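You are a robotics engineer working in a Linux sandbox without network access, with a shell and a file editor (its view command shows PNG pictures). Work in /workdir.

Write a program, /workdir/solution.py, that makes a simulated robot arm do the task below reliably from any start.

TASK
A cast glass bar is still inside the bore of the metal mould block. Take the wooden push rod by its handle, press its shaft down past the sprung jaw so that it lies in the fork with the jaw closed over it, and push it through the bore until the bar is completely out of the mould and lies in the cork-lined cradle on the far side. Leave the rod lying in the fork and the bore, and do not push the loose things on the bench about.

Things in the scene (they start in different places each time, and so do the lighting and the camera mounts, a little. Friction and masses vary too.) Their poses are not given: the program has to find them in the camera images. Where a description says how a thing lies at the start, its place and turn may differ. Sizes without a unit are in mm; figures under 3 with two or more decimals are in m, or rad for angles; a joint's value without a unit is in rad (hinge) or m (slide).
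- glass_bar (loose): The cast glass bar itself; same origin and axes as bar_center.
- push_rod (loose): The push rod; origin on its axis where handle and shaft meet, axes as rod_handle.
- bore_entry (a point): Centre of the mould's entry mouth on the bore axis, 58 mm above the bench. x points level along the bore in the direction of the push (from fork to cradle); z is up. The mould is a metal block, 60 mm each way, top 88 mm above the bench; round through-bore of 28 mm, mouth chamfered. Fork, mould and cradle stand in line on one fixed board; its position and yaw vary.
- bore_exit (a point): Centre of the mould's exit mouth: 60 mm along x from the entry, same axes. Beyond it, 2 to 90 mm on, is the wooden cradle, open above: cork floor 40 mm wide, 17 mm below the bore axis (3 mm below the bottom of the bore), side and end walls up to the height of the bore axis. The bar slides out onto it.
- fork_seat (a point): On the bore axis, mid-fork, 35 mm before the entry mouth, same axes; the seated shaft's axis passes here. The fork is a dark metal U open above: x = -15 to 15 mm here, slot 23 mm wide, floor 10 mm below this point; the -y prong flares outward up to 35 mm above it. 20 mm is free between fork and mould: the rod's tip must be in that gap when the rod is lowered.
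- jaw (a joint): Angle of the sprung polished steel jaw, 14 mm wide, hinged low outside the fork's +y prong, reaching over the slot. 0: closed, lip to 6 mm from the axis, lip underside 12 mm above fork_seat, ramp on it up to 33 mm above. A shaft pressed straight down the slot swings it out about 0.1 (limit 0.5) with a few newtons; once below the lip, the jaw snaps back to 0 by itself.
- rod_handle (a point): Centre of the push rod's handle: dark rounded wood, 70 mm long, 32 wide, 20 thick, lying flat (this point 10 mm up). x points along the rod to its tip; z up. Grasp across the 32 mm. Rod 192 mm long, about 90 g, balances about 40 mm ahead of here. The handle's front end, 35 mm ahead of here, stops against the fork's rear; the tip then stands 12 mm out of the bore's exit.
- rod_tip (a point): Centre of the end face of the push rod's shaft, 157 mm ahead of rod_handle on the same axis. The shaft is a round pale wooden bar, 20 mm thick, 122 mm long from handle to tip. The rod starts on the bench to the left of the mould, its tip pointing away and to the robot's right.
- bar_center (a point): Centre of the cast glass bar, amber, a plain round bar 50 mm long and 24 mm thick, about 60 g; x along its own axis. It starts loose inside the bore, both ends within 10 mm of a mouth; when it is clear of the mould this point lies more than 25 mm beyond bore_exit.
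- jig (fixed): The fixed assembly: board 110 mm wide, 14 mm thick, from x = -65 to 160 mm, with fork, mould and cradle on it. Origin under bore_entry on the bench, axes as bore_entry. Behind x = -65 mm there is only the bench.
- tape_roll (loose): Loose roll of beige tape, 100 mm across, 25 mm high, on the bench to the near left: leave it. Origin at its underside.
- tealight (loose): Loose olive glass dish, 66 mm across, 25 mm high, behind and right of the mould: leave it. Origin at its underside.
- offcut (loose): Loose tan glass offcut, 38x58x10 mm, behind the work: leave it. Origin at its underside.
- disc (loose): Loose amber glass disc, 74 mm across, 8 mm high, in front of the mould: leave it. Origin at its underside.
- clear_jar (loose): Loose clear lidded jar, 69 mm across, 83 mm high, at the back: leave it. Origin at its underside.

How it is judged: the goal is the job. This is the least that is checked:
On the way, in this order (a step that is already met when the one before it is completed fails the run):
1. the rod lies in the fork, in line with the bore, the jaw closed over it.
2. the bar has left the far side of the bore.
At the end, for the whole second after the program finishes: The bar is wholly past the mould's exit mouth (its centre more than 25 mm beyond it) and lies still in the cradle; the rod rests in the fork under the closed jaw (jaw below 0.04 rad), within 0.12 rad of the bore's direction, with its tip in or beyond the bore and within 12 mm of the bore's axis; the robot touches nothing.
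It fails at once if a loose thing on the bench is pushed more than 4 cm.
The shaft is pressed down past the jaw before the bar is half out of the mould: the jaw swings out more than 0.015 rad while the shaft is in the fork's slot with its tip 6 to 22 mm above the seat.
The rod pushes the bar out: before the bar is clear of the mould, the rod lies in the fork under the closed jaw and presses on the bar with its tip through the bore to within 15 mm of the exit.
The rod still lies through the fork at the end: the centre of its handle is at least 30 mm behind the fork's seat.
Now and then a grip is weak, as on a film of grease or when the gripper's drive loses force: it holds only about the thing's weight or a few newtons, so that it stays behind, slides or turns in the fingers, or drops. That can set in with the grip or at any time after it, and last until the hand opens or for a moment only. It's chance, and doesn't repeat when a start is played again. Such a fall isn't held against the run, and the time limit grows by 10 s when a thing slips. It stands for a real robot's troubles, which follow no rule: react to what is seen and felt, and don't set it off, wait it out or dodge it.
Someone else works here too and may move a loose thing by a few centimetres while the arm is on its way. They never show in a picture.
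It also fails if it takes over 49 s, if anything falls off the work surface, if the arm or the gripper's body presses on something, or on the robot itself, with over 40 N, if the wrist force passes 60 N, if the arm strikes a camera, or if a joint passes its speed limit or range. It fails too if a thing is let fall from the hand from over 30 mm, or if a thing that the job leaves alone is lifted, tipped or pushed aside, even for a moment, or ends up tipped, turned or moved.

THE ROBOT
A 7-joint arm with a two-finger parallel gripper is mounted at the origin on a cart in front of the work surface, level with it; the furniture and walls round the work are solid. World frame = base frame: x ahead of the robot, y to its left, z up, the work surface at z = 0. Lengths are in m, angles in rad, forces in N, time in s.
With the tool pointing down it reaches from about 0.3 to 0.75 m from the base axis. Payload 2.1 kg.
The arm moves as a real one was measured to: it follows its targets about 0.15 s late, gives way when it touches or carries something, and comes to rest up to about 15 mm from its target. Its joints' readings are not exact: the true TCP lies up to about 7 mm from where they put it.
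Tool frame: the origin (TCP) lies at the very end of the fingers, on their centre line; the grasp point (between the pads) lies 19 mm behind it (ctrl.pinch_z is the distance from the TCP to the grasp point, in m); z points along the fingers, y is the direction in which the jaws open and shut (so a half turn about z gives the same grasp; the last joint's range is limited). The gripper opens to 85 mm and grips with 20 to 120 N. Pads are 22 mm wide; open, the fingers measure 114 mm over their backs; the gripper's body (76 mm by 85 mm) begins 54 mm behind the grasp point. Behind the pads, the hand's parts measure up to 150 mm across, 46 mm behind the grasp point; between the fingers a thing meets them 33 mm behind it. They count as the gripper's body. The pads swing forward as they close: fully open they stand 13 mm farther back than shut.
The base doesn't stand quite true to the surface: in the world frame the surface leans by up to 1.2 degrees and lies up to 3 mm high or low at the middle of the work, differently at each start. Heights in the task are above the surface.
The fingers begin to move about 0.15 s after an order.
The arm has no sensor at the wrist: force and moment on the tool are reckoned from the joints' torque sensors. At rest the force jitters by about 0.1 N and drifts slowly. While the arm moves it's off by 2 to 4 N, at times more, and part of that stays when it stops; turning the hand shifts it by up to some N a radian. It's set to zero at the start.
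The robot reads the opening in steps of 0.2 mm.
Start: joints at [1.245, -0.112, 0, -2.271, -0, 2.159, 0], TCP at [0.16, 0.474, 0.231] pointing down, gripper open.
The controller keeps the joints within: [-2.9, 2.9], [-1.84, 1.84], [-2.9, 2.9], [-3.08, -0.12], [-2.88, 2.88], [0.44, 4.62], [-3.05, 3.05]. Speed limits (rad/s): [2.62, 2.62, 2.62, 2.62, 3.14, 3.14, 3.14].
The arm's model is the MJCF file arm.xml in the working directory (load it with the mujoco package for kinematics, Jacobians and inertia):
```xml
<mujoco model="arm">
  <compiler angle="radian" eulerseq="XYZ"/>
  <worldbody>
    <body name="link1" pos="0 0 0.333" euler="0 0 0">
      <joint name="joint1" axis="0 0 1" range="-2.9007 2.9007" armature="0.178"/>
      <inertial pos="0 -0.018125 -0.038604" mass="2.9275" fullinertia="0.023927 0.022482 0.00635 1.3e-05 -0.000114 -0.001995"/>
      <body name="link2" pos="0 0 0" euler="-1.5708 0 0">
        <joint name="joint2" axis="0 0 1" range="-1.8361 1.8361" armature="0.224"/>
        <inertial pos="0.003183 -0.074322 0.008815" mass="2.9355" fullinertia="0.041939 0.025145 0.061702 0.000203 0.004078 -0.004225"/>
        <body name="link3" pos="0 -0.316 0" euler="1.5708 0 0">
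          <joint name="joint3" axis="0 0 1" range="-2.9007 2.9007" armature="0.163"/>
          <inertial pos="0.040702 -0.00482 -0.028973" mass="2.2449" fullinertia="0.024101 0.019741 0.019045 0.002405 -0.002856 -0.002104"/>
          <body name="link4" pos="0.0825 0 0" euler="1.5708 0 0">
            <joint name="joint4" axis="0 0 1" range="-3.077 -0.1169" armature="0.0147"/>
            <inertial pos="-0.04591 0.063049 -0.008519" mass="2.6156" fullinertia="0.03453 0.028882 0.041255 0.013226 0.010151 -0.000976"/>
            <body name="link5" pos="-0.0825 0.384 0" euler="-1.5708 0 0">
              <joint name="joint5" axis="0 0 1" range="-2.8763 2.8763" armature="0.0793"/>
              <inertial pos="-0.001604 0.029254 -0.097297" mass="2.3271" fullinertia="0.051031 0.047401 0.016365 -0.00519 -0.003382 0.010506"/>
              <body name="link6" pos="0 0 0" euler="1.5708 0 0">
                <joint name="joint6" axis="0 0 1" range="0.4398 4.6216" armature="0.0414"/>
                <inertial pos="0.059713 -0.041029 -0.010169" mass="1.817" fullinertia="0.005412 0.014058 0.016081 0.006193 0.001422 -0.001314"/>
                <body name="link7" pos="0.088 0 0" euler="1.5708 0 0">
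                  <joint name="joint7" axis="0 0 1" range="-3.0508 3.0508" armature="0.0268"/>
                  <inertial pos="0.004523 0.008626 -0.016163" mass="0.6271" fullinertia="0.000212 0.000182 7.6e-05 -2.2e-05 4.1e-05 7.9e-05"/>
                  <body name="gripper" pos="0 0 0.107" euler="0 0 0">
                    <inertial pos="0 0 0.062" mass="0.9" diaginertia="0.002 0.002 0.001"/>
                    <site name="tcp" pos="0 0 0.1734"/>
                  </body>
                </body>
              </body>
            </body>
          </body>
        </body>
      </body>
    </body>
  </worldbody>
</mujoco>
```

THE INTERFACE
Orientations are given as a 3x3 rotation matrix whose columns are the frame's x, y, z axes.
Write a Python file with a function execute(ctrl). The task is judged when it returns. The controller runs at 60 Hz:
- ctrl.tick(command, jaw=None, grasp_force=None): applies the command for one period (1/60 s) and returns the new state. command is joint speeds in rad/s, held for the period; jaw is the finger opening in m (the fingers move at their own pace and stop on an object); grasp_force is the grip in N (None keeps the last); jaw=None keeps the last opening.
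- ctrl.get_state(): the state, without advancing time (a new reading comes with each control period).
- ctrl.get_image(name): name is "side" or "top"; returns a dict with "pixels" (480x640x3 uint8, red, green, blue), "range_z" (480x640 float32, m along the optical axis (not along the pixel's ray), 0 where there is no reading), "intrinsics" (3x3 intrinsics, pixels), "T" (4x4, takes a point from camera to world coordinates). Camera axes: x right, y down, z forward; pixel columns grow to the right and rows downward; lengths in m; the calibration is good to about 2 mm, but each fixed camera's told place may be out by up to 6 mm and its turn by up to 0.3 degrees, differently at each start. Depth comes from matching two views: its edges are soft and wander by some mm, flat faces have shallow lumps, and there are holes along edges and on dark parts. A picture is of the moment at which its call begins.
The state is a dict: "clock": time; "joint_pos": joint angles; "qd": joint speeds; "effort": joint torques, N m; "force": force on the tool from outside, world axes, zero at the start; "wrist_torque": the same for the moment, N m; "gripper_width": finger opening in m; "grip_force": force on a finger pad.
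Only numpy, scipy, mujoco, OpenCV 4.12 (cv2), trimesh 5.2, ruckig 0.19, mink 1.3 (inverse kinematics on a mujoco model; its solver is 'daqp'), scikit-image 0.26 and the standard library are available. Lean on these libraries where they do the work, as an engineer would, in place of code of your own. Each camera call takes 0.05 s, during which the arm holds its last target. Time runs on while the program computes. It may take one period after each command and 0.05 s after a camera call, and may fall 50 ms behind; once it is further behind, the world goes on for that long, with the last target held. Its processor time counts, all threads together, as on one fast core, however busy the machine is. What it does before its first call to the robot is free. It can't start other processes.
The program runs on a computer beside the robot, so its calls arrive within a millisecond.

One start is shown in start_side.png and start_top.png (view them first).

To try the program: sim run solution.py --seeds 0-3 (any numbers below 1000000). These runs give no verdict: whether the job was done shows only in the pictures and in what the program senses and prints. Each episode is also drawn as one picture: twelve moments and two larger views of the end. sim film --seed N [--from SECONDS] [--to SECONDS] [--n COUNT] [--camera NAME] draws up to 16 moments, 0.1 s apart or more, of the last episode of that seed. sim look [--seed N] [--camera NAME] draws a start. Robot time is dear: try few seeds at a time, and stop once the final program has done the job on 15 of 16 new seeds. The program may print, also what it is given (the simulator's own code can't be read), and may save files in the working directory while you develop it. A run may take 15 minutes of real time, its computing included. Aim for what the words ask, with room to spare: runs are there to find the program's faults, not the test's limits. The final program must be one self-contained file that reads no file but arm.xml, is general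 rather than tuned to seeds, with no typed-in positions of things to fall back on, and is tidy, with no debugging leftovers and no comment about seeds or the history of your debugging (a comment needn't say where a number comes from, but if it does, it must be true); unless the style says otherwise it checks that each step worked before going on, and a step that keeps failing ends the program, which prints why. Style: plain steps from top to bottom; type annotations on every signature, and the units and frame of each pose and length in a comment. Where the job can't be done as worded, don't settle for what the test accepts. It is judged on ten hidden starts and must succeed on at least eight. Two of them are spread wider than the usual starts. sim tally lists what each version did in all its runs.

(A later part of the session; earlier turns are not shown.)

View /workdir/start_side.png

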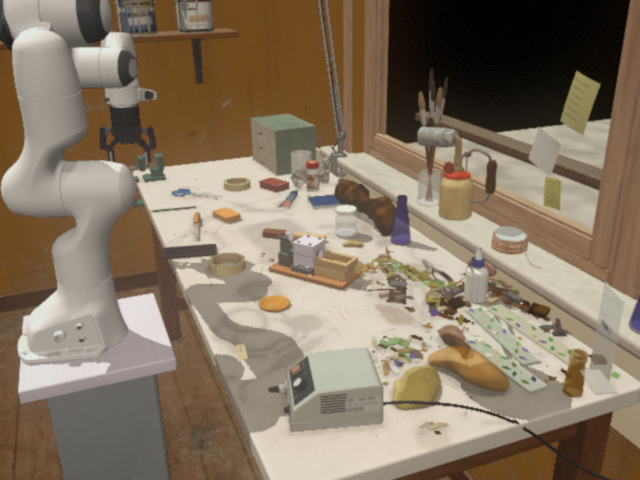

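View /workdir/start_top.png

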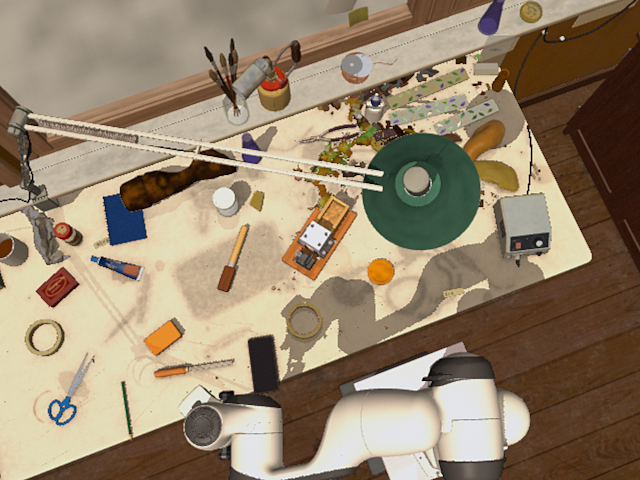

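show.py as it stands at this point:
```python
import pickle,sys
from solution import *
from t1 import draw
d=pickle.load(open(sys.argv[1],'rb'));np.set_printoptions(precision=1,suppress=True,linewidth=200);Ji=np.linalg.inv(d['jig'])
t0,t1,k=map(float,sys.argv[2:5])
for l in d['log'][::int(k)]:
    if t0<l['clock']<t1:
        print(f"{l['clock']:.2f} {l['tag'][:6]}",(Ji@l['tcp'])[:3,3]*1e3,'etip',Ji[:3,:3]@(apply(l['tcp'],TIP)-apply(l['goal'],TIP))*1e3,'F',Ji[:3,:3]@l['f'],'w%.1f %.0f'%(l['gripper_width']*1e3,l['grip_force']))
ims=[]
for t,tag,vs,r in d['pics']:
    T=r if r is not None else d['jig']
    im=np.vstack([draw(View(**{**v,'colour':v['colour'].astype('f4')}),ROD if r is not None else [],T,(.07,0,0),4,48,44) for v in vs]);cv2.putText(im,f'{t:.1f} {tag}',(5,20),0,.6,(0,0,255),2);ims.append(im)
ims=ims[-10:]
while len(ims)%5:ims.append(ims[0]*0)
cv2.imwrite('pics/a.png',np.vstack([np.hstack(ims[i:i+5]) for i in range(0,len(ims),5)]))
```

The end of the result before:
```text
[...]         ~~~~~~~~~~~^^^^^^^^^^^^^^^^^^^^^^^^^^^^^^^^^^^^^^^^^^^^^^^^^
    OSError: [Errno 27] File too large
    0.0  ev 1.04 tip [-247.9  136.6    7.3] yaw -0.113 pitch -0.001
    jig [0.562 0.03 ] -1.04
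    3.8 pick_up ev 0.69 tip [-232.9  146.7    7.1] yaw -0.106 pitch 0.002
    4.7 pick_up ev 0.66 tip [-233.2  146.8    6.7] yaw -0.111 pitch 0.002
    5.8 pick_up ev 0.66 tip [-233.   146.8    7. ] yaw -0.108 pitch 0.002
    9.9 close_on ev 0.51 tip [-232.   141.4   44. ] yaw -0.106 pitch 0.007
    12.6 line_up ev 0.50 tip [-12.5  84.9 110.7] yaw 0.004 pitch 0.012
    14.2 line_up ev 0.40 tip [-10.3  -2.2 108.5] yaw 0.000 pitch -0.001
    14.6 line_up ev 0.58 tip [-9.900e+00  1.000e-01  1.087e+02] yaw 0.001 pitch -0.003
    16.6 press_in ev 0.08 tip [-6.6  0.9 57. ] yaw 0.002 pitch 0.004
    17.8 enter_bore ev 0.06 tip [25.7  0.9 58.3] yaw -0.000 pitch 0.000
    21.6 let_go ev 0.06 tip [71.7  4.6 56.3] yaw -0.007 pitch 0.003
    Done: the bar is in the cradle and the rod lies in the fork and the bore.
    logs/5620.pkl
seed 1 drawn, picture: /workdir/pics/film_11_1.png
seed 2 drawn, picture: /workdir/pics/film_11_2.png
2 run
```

View /workdir/pics/film_11_2.png

```bash
cd /workdir; ls -la logs; python show.py logs/5143.pkl 4 20 6
```

View /workdir/pics/a.png

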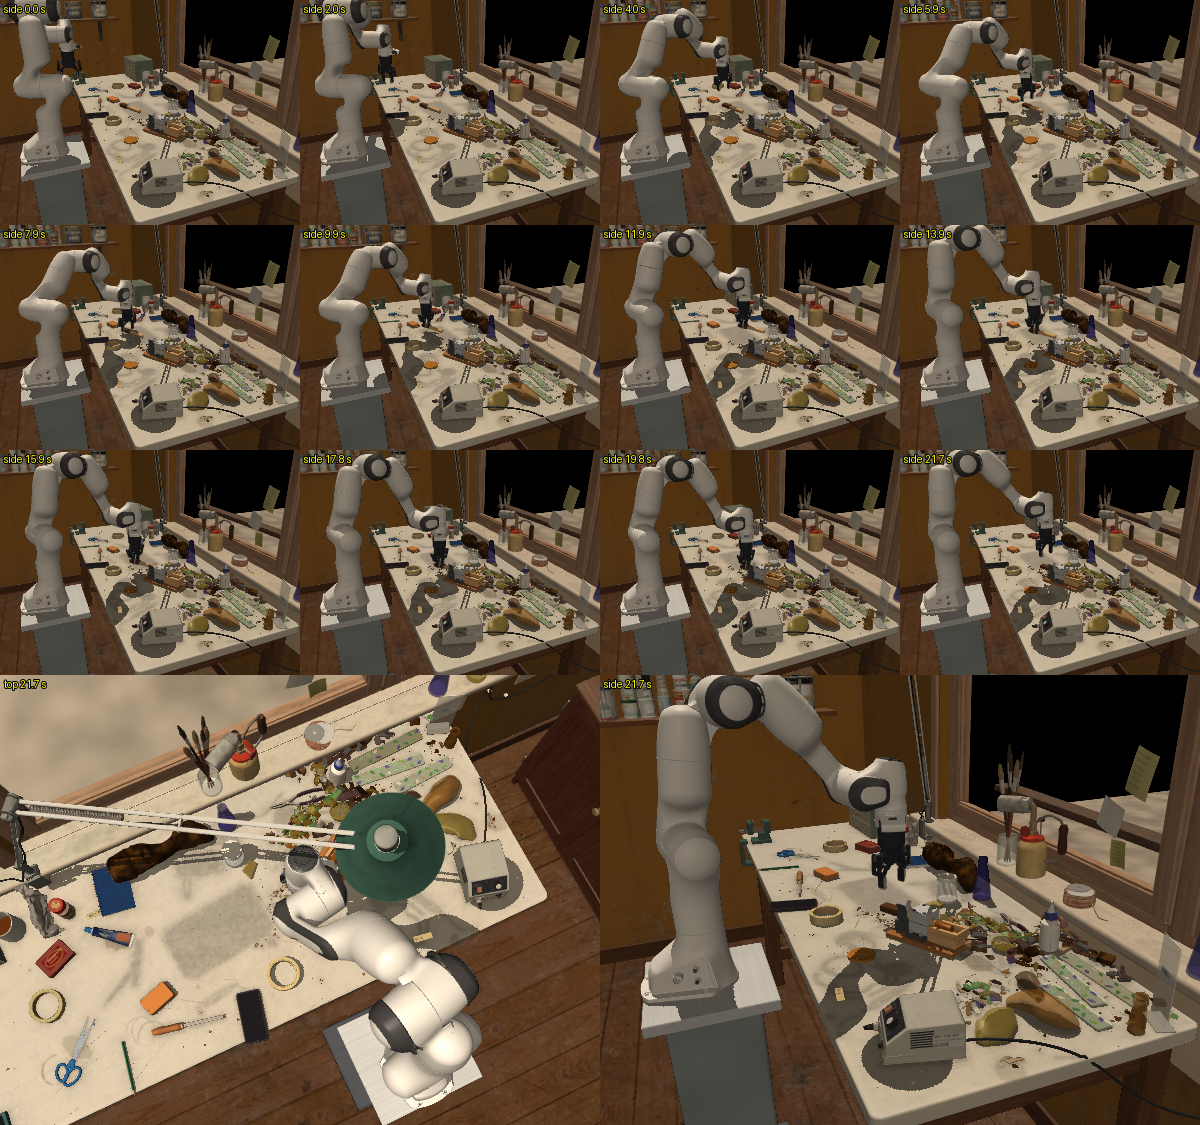

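```text
total 120416
drwxr-xr-x 2 agent agent     4096 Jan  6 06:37 .
drwxr-xr-x 5 agent agent     4096 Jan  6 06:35 ..
-rw-r--r-- 1 agent agent 56184989 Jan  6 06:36 5143.pkl
-rw-r--r-- 1 agent agent 67108864 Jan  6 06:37 5620.pkl
4.03 pick_u [-60.4 191.8  39.3] etip [ 0.3  0.2 -1.3] F [ 0.7 -0.7  1. ] w75.0 0
4.12 pick_u [-60.4 191.7  39.2] etip [ 0.4  0.3 -1.4] F [ 0.6 -0.2 -0.2] w75.0 0
4.38 pick_u [-60.3 191.7  39.3] etip [ 0.5  0.6 -1. ] F [-0.5 -0.1 -0.2] w75.0 0
4.48 pick_u [-60.3 191.5  39.2] etip [0.5 0.5 3.8] F [-0.2 -0.3 -0.4] w75.0 0
4.58 pick_u [-61.3 189.8  36.5] etip [-0.5 -1.2 11.9] F [0.4 0.7 1.1] w75.0 0
4.68 pick_u [-63.4 186.7  25.1] etip [-2.5 -4.3 11.3] F [ 0.3 -0.5  2.1] w75.0 0
4.78 pick_u [-63.5 186.7   8.3] etip [-2.6 -4.2 -0.3] F [0.7 0.1 0.5] w75.0 0
4.88 pick_u [-61.3 189.7   1.7] etip [-0.4 -1.1 -6.1] F [ 1.9 -0.9 -0.5] w75.0 0
4.98 pick_u [-57.6 195.1   7.8] etip [3.3 4.3 0.9] F [ 2.3 -1.1  0.4] w75.0 0
5.08 pick_u [-57.6 195.4   9.8] etip [3.3 4.6 2.9] F [1.3 0.4 2. ] w75.0 0
5.18 pick_u [-59.6 192.6   7.4] etip [1.3 1.9 2.6] F [-0.7  0.6  0.1] w75.0 0
5.28 pick_u [-59.9 191.8   6.8] etip [1.  1.1 4.4] F [-0.6  1.4 -0.1] w75.0 0
5.38 pick_u [-60.4 190.9   5.3] etip [0.5 0.1 5.2] F [-0.3  0.7  0.8] w75.0 0
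5.48 pick_u [-61.8 189.1   1. ] etip [-0.9 -1.6  3. ] F [-0.3 -0.9 -0.3] w75.0 0
5.58 pick_u [-62.  188.9  -0.8] etip [0.2 0.3 0.3] F [-2.1 -2.7  4.3] w75.0 1
5.68 pick_u [-62.  188.9  -1. ] etip [0.2 0.3 0.2] F [-2.  -2.1  3.2] w75.0 2
5.78 pick_u [-62.  188.9  -1. ] etip [ 0.   0.  -1.4] F [0.  0.1 0.1] w75.0 2
5.88 pick_u [-61.8 189.2  -0.6] etip [-0.5 -0.8 -7.4] F [ 0.4  0.6 -3.2] w75.0 0
5.98 pick_u [-59.3 192.9   4. ] etip [ 1.7  2.3 -5.6] F [-0.4  0.6 -5.9] w75.0 0
6.08 pick_u [-58.2 194.4  11.6] etip [2.7 3.8 2.2] F [ 3.1  2.6 -3.3] w75.0 0
6.18 pick_u [-60.1 191.6  11.8] etip [0.8 1.  1.8] F [ 1.2  1.5 -4.5] w75.0 0
6.28 pick_u [-61.9 188.9   9.5] etip [-1.  -1.7 -1. ] F [-0.3  1.3 -5.7] w75.0 0
6.38 close_ [-61.6 189.5   9.9] etip [-0.7 -1.2 -0.5] F [ 0.1  1.  -5.4] w75.0 0
6.48 close_ [-61.6 189.6  10. ] etip [-0.7 -1.1 -0.4] F [ 0.   1.3 -5.2] w71.6 0
6.58 close_ [-61.6 189.6  10.1] etip [-0.7 -1.1 -0.4] F [ 0.4  1.5 -5. ] w57.2 0
6.68 close_ [-61.5 189.6  10.1] etip [-0.6 -1.1 -0.4] F [ 0.3  1.5 -4.7] w42.1 0
6.78 close_ [-61.1 190.4  11.1] etip [-0.3 -0.4  0.8] F [ 0.6  1.1 -2.2] w29.4 110
6.88 close_ [-61.  190.6  11.4] etip [-0.2 -0.2  1. ] F [ 1.3  3.  -5.6] w29.4 109
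6.98 close_ [-61.4 190.1  10.9] etip [-0.5 -0.7 -0.6] F [0.6 0.1 0.3] w29.4 109
7.08 close_ [-61.4 190.1  11. ] etip [-0.4 -0.6 -7.5] F [ 1.  -0.1  0.2] w29.4 109
7.18 close_ [-59.6 192.9  15. ] etip [  1.5   2.3 -15. ] F [-0.3 -1.3 -2.7] w29.4 109
7.28 close_ [-57.4 196.5  30. ] etip [  3.7   6.  -10.1] F [ 0.2 -1.5 -1.5] w29.4 109
7.38 close_ [-59.3 194.3  48. ] etip [1.9 3.9 2.4] F [ 1.2 -2.1  2.1] w29.4 109
7.48 close_ [-61.4 191.   52.5] etip [-0.3  0.7  6.4] F [-1.  -1.1  2.8] w29.4 109
7.58 close_ [-65.  185.2  44.5] etip [-3.9 -5.2 -2.6] F [-0.3 -2.1 -0.6] w29.4 109
7.68 close_ [-64.  186.6  43.6] etip [-2.9 -3.8 -3.3] F [ 1.2 -1.6 -1.2] w29.4 109
7.78 close_ [-61.5 190.3  47.1] etip [-0.4 -0.1  0.7] F [ 1.7 -0.7  2.6] w29.4 109
7.98 line_u [-62.4 188.9  45.7] etip [-1.3 -1.5 -1.7] F [ 0.6 -1.5 -1.7] w29.4 109
8.08 line_u [-62.  189.5  46.3] etip [-0.9 -0.9 -7.1] F [-0.3 -1.4 -1.5] w29.4 109
8.18 line_u [-59.6 193.2  50.9] etip [  1.6   2.8 -14.7] F [-0.6 -0.6 -3.4] w29.4 109
8.28 line_u [-57.6 196.4  65.5] etip [  3.6   6.  -16.3] F [-1.9 -1.3 -4.5] w29.4 109
8.38 line_u [-58.9 194.6  88.9] etip [ 2.2  4.2 -9.1] F [-2.  -1.3 -2.5] w29.4 109
8.48 line_u [-60.2 193.2 109.4] etip [1.  2.8 0.6] F [-1.3 -0.7  0. ] w29.4 109
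8.58 line_u [-62.  190.5 115.4] etip [-0.8  0.2  2.2] F [-1.6 -1.4 -0.4] w29.4 109
8.68 line_u [-63.1 188.4 112.6] etip [-1.9 -2.  -1.2] F [ 0.4 -1.2 -0.9] w29.4 109
8.78 line_u [-63.3 188.  112. ] etip [ 0.  -0.5 -1.9] F [ 0.5 -0.4 -0.6] w29.4 109
8.88 line_u [-63.7 187.5 111.5] etip [ 5.9  4.4 -2.6] F [ 0.4 -0.   0.5] w29.4 109
8.98 line_u [-69.  180.6 108.3] etip [11.8  8.4 -6.7] F [ 1.8  1.3 -1.7] w29.4 110
9.08 line_u [-82.3 167.1 107. ] etip [13.8 10.8 -8.8] F [ 3.6  0.5 -1.4] w29.4 109
9.18 line_u [-100.4  150.5  110.4] etip [13.  12.6 -5.4] F [ 2.2  0.8 -0.4] w29.4 109
9.28 line_u [-119.9  128.7  112.6] etip [10.4  9.3 -3.3] F [-0.2  0.1 -1. ] w29.4 109
9.38 line_u [-136.   109.1  112.6] etip [ 8.5  5.7 -3. ] F [ 0.7 -1.6 -1.1] w29.4 109
9.48 line_u [-149.8   94.1  113. ] etip [ 4.6  2.5 -2.4] F [ 2.1 -1.6 -1.2] w29.4 109
9.58 line_u [-159.    85.1  114.8] etip [ 0.3 -0.1 -0. ] F [-0.1 -0.6 -0.4] w29.4 109
9.68 line_u [-162.2   80.8  116.2] etip [-1.8 -2.5  1.9] F [ 1.4 -1.2  0.2] w29.4 109
9.78 line_u [-161.9   81.3  116.4] etip [-1.5 -1.8  2.5] F [ 0.9 -0.5  0.3] w29.4 109
9.88 line_u [-161.8   81.5  116.5] etip [-1.3 -1.6  2.7] F [ 0.2 -1.2 -0.1] w29.4 109
9.98 line_u [-161.8   81.5  116.5] etip [-1.3 -1.6  2.6] F [ 0.2 -1.4 -0.5] w29.4 109
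10.08 line_u [-161.7   81.7  116.4] etip [-1.2 -1.4  2.5] F [ 0.6 -1.4 -0.2] w29.4 109
10.18 line_u [-161.3   82.3  116.1] etip [-0.8 -0.8  2.2] F [ 1.1 -1.1  0.3] w29.4 109
10.28 line_u [-160.9   83.   115.5] etip [-0.5 -0.1  1.5] F [ 1.5 -1.4 -0.7] w29.4 109
10.48 line_u [-160.5   83.7  114.7] etip [-0.   1.3  0.7] F [-0.   0.5  0.9] w29.4 109
10.58 line_u [-160.4   83.6  114.7] etip [0.  7.2 1. ] F [-0.1  0.8  0.9] w29.4 109
10.68 line_u [-159.9   79.7  112.5] etip [ 0.6 15.6 -0.8] F [-0.7  2.4  1.5] w29.4 109
10.78 line_u [-158.7   63.2  106.3] etip [ 1.9 16.6 -7.4] F [-0.3  2.6 -0.4] w29.4 109
10.88 line_u [-156.    42.   104.8] etip [ 4.7 14.5 -7.7] F [ 1.   1.6 -1.2] w29.4 110
10.98 line_u [-157.5   21.7  108.2] etip [ 3.3 10.3 -3.1] F [-0.2  0.8  0.5] w29.4 110
11.08 line_u [-160.8    5.7  109.6] etip [-0.   4.2 -0.6] F [-0.8  0.3  0.3] w29.4 109
11.18 line_u [-161.2   -2.4  109.4] etip [-0.3 -1.   0. ] F [-0.  -1.2  0.1] w29.4 109
11.28 line_u [-160.8   -2.6  109.6] etip [ 0.  -0.8  0.6] F [ 0.6 -1.1 -0.4] w29.4 109
11.38 line_u [-162.1   -1.1  109.8] etip [-1.3  1.5  1. ] F [ 0.4  1.  -0.1] w29.4 109
11.48 line_u [-161.9   -1.2  109.9] etip [-1.1  1.3  1.1] F [0.8 0.6 0.5] w29.4 109
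11.58 line_u [-160.9   -1.7  110. ] etip [-0.1  0.4  1.2] F [1.1 0.9 0. ] w29.4 109
11.68 line_u [-160.8   -1.6  110.1] etip [-0.   0.5  1.4] F [ 0.8  0.5 -0.3] w29.4 109
11.78 line_u [-160.8   -1.6  110.2] etip [0.  0.5 1.4] F [ 0.6  0.6 -0.5] w29.4 109
11.98 press_ [-160.7   -1.4  110.1] etip [0.2 0.7 3.3] F [ 0.2 -0.1  0.1] w29.4 109
12.08 press_ [-161.1   -2.   108.7] etip [-0.3  0.1  4.6] F [ 0.4 -0.6  1.5] w29.4 110
12.18 press_ [-162.    -3.3  104.5] etip [-1.2 -1.2  2.7] F [-0.3  0.   0.2] w29.4 110
12.28 press_ [-161.3   -2.5  100.2] etip [-0.5 -0.4  1.4] F [-1.3  0.2  1.3] w29.4 110
12.38 press_ [-161.1   -2.3   96.7] etip [-0.3 -0.3  0.9] F [-1.  -0.6  0.8] w29.4 110
12.48 press_ [-160.7   -1.8   94.7] etip [0.1 0.3 1.9] F [-1.6 -0.3  2.4] w29.4 110
12.58 press_ [-160.3   -1.4   92.5] etip [0.5 0.6 2.8] F [-1.7  0.4  2.8] w29.4 110
12.68 press_ [-160.2   -1.4   89.1] etip [0.6 0.6 2.4] F [-2.5  0.9  3. ] w29.4 110
12.78 press_ [-160.3   -1.6   85.3] etip [0.5 0.4 1.6] F [-3.  -0.3  1.5] w29.4 110
12.88 press_ [-160.3   -1.7   82.2] etip [0.6 0.3 1.5] F [-1.4  0.7  0.8] w29.4 110
12.98 press_ [-160.2   -1.6   80. ] etip [0.6 0.4 2.4] F [-0.6 -0.1  1.6] w29.4 110
13.08 press_ [-160.5   -2.1   77.4] etip [ 0.4 -0.1  2.8] F [-0.9  0.1  2. ] w29.4 110
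13.18 press_ [-160.    -1.6   74.4] etip [0.8 0.3 3.1] F [-1.2 -0.5  1.7] w29.4 110
13.28 press_ [-160.5   -2.3   70.6] etip [ 0.4 -0.3  1.9] F [-0.9  1.2  1.7] w29.4 110
13.38 press_ [-160.3   -2.2   67.2] etip [ 0.5 -0.3  1.5] F [-0.3  0.3  1.7] w29.4 110
13.48 press_ [-160.3   -2.2   64.4] etip [ 0.5 -0.4  1.7] F [-0.8  1.4  2.1] w29.4 110
13.58 press_ [-160.1   -2.    61.9] etip [ 0.7 -0.2  2.3] F [-0.6  1.   1.3] w29.4 110
13.68 press_ [-160.2   -2.    59.1] etip [ 0.7 -0.3 -0. ] F [-0.7  1.4  0.8] w29.4 110
13.78 press_ [-160.2   -2.    57.6] etip [ 0.7 -0.3 -1.5] F [-1.3  1.7 -0. ] w29.4 110
13.98 enter_ [-160.2   -1.8   57.6] etip [-0.5 -0.2 -1.5] F [-1.2  1.5  0.2] w29.4 110
14.08 enter_ [-160.    -1.4   57.9] etip [-3.7  0.1 -1.2] F [-1.4  1.4 -0. ] w29.4 110
14.18 enter_ [-157.7    0.2   59.4] etip [-4.8  1.3  0.8] F [-1.3  1.5  0.2] w29.4 110
14.28 enter_ [-152.6   -0.    61. ] etip [-3.2  0.2  2.7] F [-2.   0.5  0.8] w29.4 110
14.38 enter_ [-148.2   -1.3   60.7] etip [-2.3 -0.6  2.5] F [-2.4 -0.1  0.2] w29.4 110
14.48 enter_ [-145.1   -0.5   59.7] etip [-2.6  0.1  1.4] F [-2.9 -0.4 -0.6] w29.4 110
14.58 enter_ [-141.3    0.2   58.9] etip [-2.2  1.1  0.7] F [-2.2  0.9 -0.2] w29.4 110
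14.68 enter_ [-136.7   -0.1   58.8] etip [-1.   0.9  0.6] F [-1.8  0.8  0.5] w29.4 110
14.78 enter_ [-133.3   -0.4   59.3] etip [-1.   0.8  0.9] F [-1.2 -0.   0.4] w29.4 110
14.88 enter_ [-130.4   -0.1   59.8] etip [-1.6  1.3  1.3] F [-2.3  1.2  0.2] w29.4 110
14.98 enter_ [-127.4   -0.5   59.7] etip [-1.4  0.9  1. ] F [-2.2  0.2  0.9] w29.4 110
15.08 enter_ [-124.2   -1.2   59.3] etip [1.8 0.3 0.3] F [-1.1 -0.7  0.3] w29.4 110
15.28 push_h [-125.    -1.2   58.4] etip [ 0.4  0.5 -1. ] F [-1.1 -1.2  0.4] w29.4 110
15.38 push_h [-124.8   -1.1   58.5] etip [-3.4  0.6 -0.9] F [-1.1 -0.6 -0.3] w29.4 110
15.48 push_h [-121.9   -0.5   59.8] etip [-4.4  1.   0.7] F [-1.5 -0.5  0.1] w29.4 110
15.58 push_h [-116.2   -1.6   60.7] etip [-2.6 -0.2  1.5] F [-1.7 -0.3 -0.5] w29.4 110
15.68 push_h [-111.9   -1.9   59.8] etip [-2.2 -0.5  0.5] F [-1.6 -0.5 -0.1] w29.4 110
15.78 push_h [-109.3   -1.    58.6] etip [-3.5  0.4 -0.9] F [-3.3  0.4 -0.4] w29.4 110
15.88 push_h [-105.1   -0.8   58.7] etip [-3.3  0.6 -0.8] F [-3.2 -0.3 -0.1] w29.4 110
15.98 push_h [-100.3   -1.6   59.4] etip [-2.3 -0.2 -0.1] F [-2.4 -0.8  0.4] w29.4 110
16.08 push_h [-96.9  -1.7  59.6] etip [-2.9 -0.4  0. ] F [-2.3 -1.4  1.4] w29.4 110
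16.18 push_h [-93.7  -1.1  59.3] etip [-3.6  0.3 -0.2] F [-2.1 -0.9  0.7] w29.4 110
16.28 push_h [-89.3  -1.3  59.2] etip [-3.2  0.2 -0.3] F [-2.8  0.3  0.6] w29.4 110
16.38 push_h [-84.9  -1.8  59.1] etip [-0.1 -0.3 -0.4] F [-1.  -1.1  0.5] w29.4 110
16.48 push_h [-83.6  -1.7  58.7] etip [-0.3 -0.2 -0.9] F [-1.2 -0.6  0.7] w29.4 110
16.58 push_h [-83.4  -1.6  58.6] etip [-1.6  0.1 -0.9] F [-2.1 -0.6  0.7] w29.4 110
16.68 push_h [-82.   -1.   59.4] etip [-1.7  0.7  0.1] F [-2.8 -0.4  1.3] w29.4 110
16.78 push_h [-80.2  -1.5  59.7] etip [-1.4  0.2  0.4] F [-2.2 -0.8  1.2] w29.4 110
16.88 push_h [-78.5  -2.   59.3] etip [-1.2 -0.3 -0.1] F [-2.2 -0.1  0.8] w29.4 110
16.98 push_h [-78.1  -2.   58.7] etip [-2.2 -0.3 -0.9] F [-4.1 -0.8  1.1] w29.4 110
17.08 push_h [-78.   -2.   58.7] etip [-3.6 -0.3 -1.1] F [-6.3 -0.5  1.3] w29.4 110
17.18 push_h [-77.9  -2.1  58.7] etip [ 0.   0.  -0.1] F [-9.4  0.6  1.8] w29.4 110
17.28 push_h [-78.2  -2.3  58.6] etip [-0.2 -0.2 -0.5] F [-5.4  0.5  2.1] w29.4 110
17.38 push_h [-78.1  -2.3  58.6] etip [-0.2 -0.1 -0.5] F [-5.4  0.3  1.9] w29.4 110
17.48 let_go [-78.2  -2.3  58.6] etip [-0.2 -0.1 -0.5] F [-5.5  0.3  2.1] w29.4 110
17.58 let_go [-78.2  -2.3  58.5] etip [-0.2 -0.2 -0.5] F [-4.5 -0.1  1.4] w33.1 0
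17.68 let_go [-76.9  -1.7  59.3] etip [1.1 0.3 0.5] F [-2.2 -0.3  1.4] w47.7 0
17.78 let_go [-76.6  -1.6  59.5] etip [1.4 0.4 0.7] F [-2.6  1.   1.2] w62.4 0
17.88 let_go [-76.6  -1.6  59.4] etip [1.4 0.4 0.7] F [-2.5  1.1  1.9] w74.6 0
17.98 let_go [-76.6  -1.6  59.3] etip [1.3 0.4 0.6] F [-2.8  1.   1.7] w75.0 0
18.08 let_go [-76.8  -1.7  59.2] etip [ 1.2  0.3 -0.5] F [ 0.1 -0.1 -0.1] w75.0 0
18.18 let_go [-76.9  -1.9  59.1] etip [ 1.1  0.1 -7.1] F [ 0.8 -0.6  0.3] w75.0 0
18.28 let_go [-75.6  -0.6  61.5] etip [  2.3   1.4 -17.4] F [ 1.4 -0.7 -1.6] w75.0 0
18.38 let_go [-73.9   1.3  75.8] etip [  4.    3.4 -20.1] F [ 1.3 -0.6 -2.2] w75.0 0
18.48 let_go [-74.4   1.3 100.4] etip [  3.6   3.5 -11.2] F [ 2.4 -0.5  0.1] w75.0 0
18.58 let_go [-77.4  -1.6 120. ] etip [ 0.5  0.8 -1.7] F [ 2.3 -1.2  0.6] w75.0 0
18.68 let_go [-79.3  -3.4 126.7] etip [-1.3 -0.9  2. ] F [ 2.8 -0.8  1.6] w75.0 0
18.78 let_go [-80.1  -4.3 124.9] etip [-2.2 -1.8 -0.4] F [ 2.8 -0.8 -0.9] w75.0 0
18.88 let_go [-80.7  -4.8 123.3] etip [-2.7 -2.4 -2.5] F [ 3.3 -1.2 -0.4] w75.0 0
```

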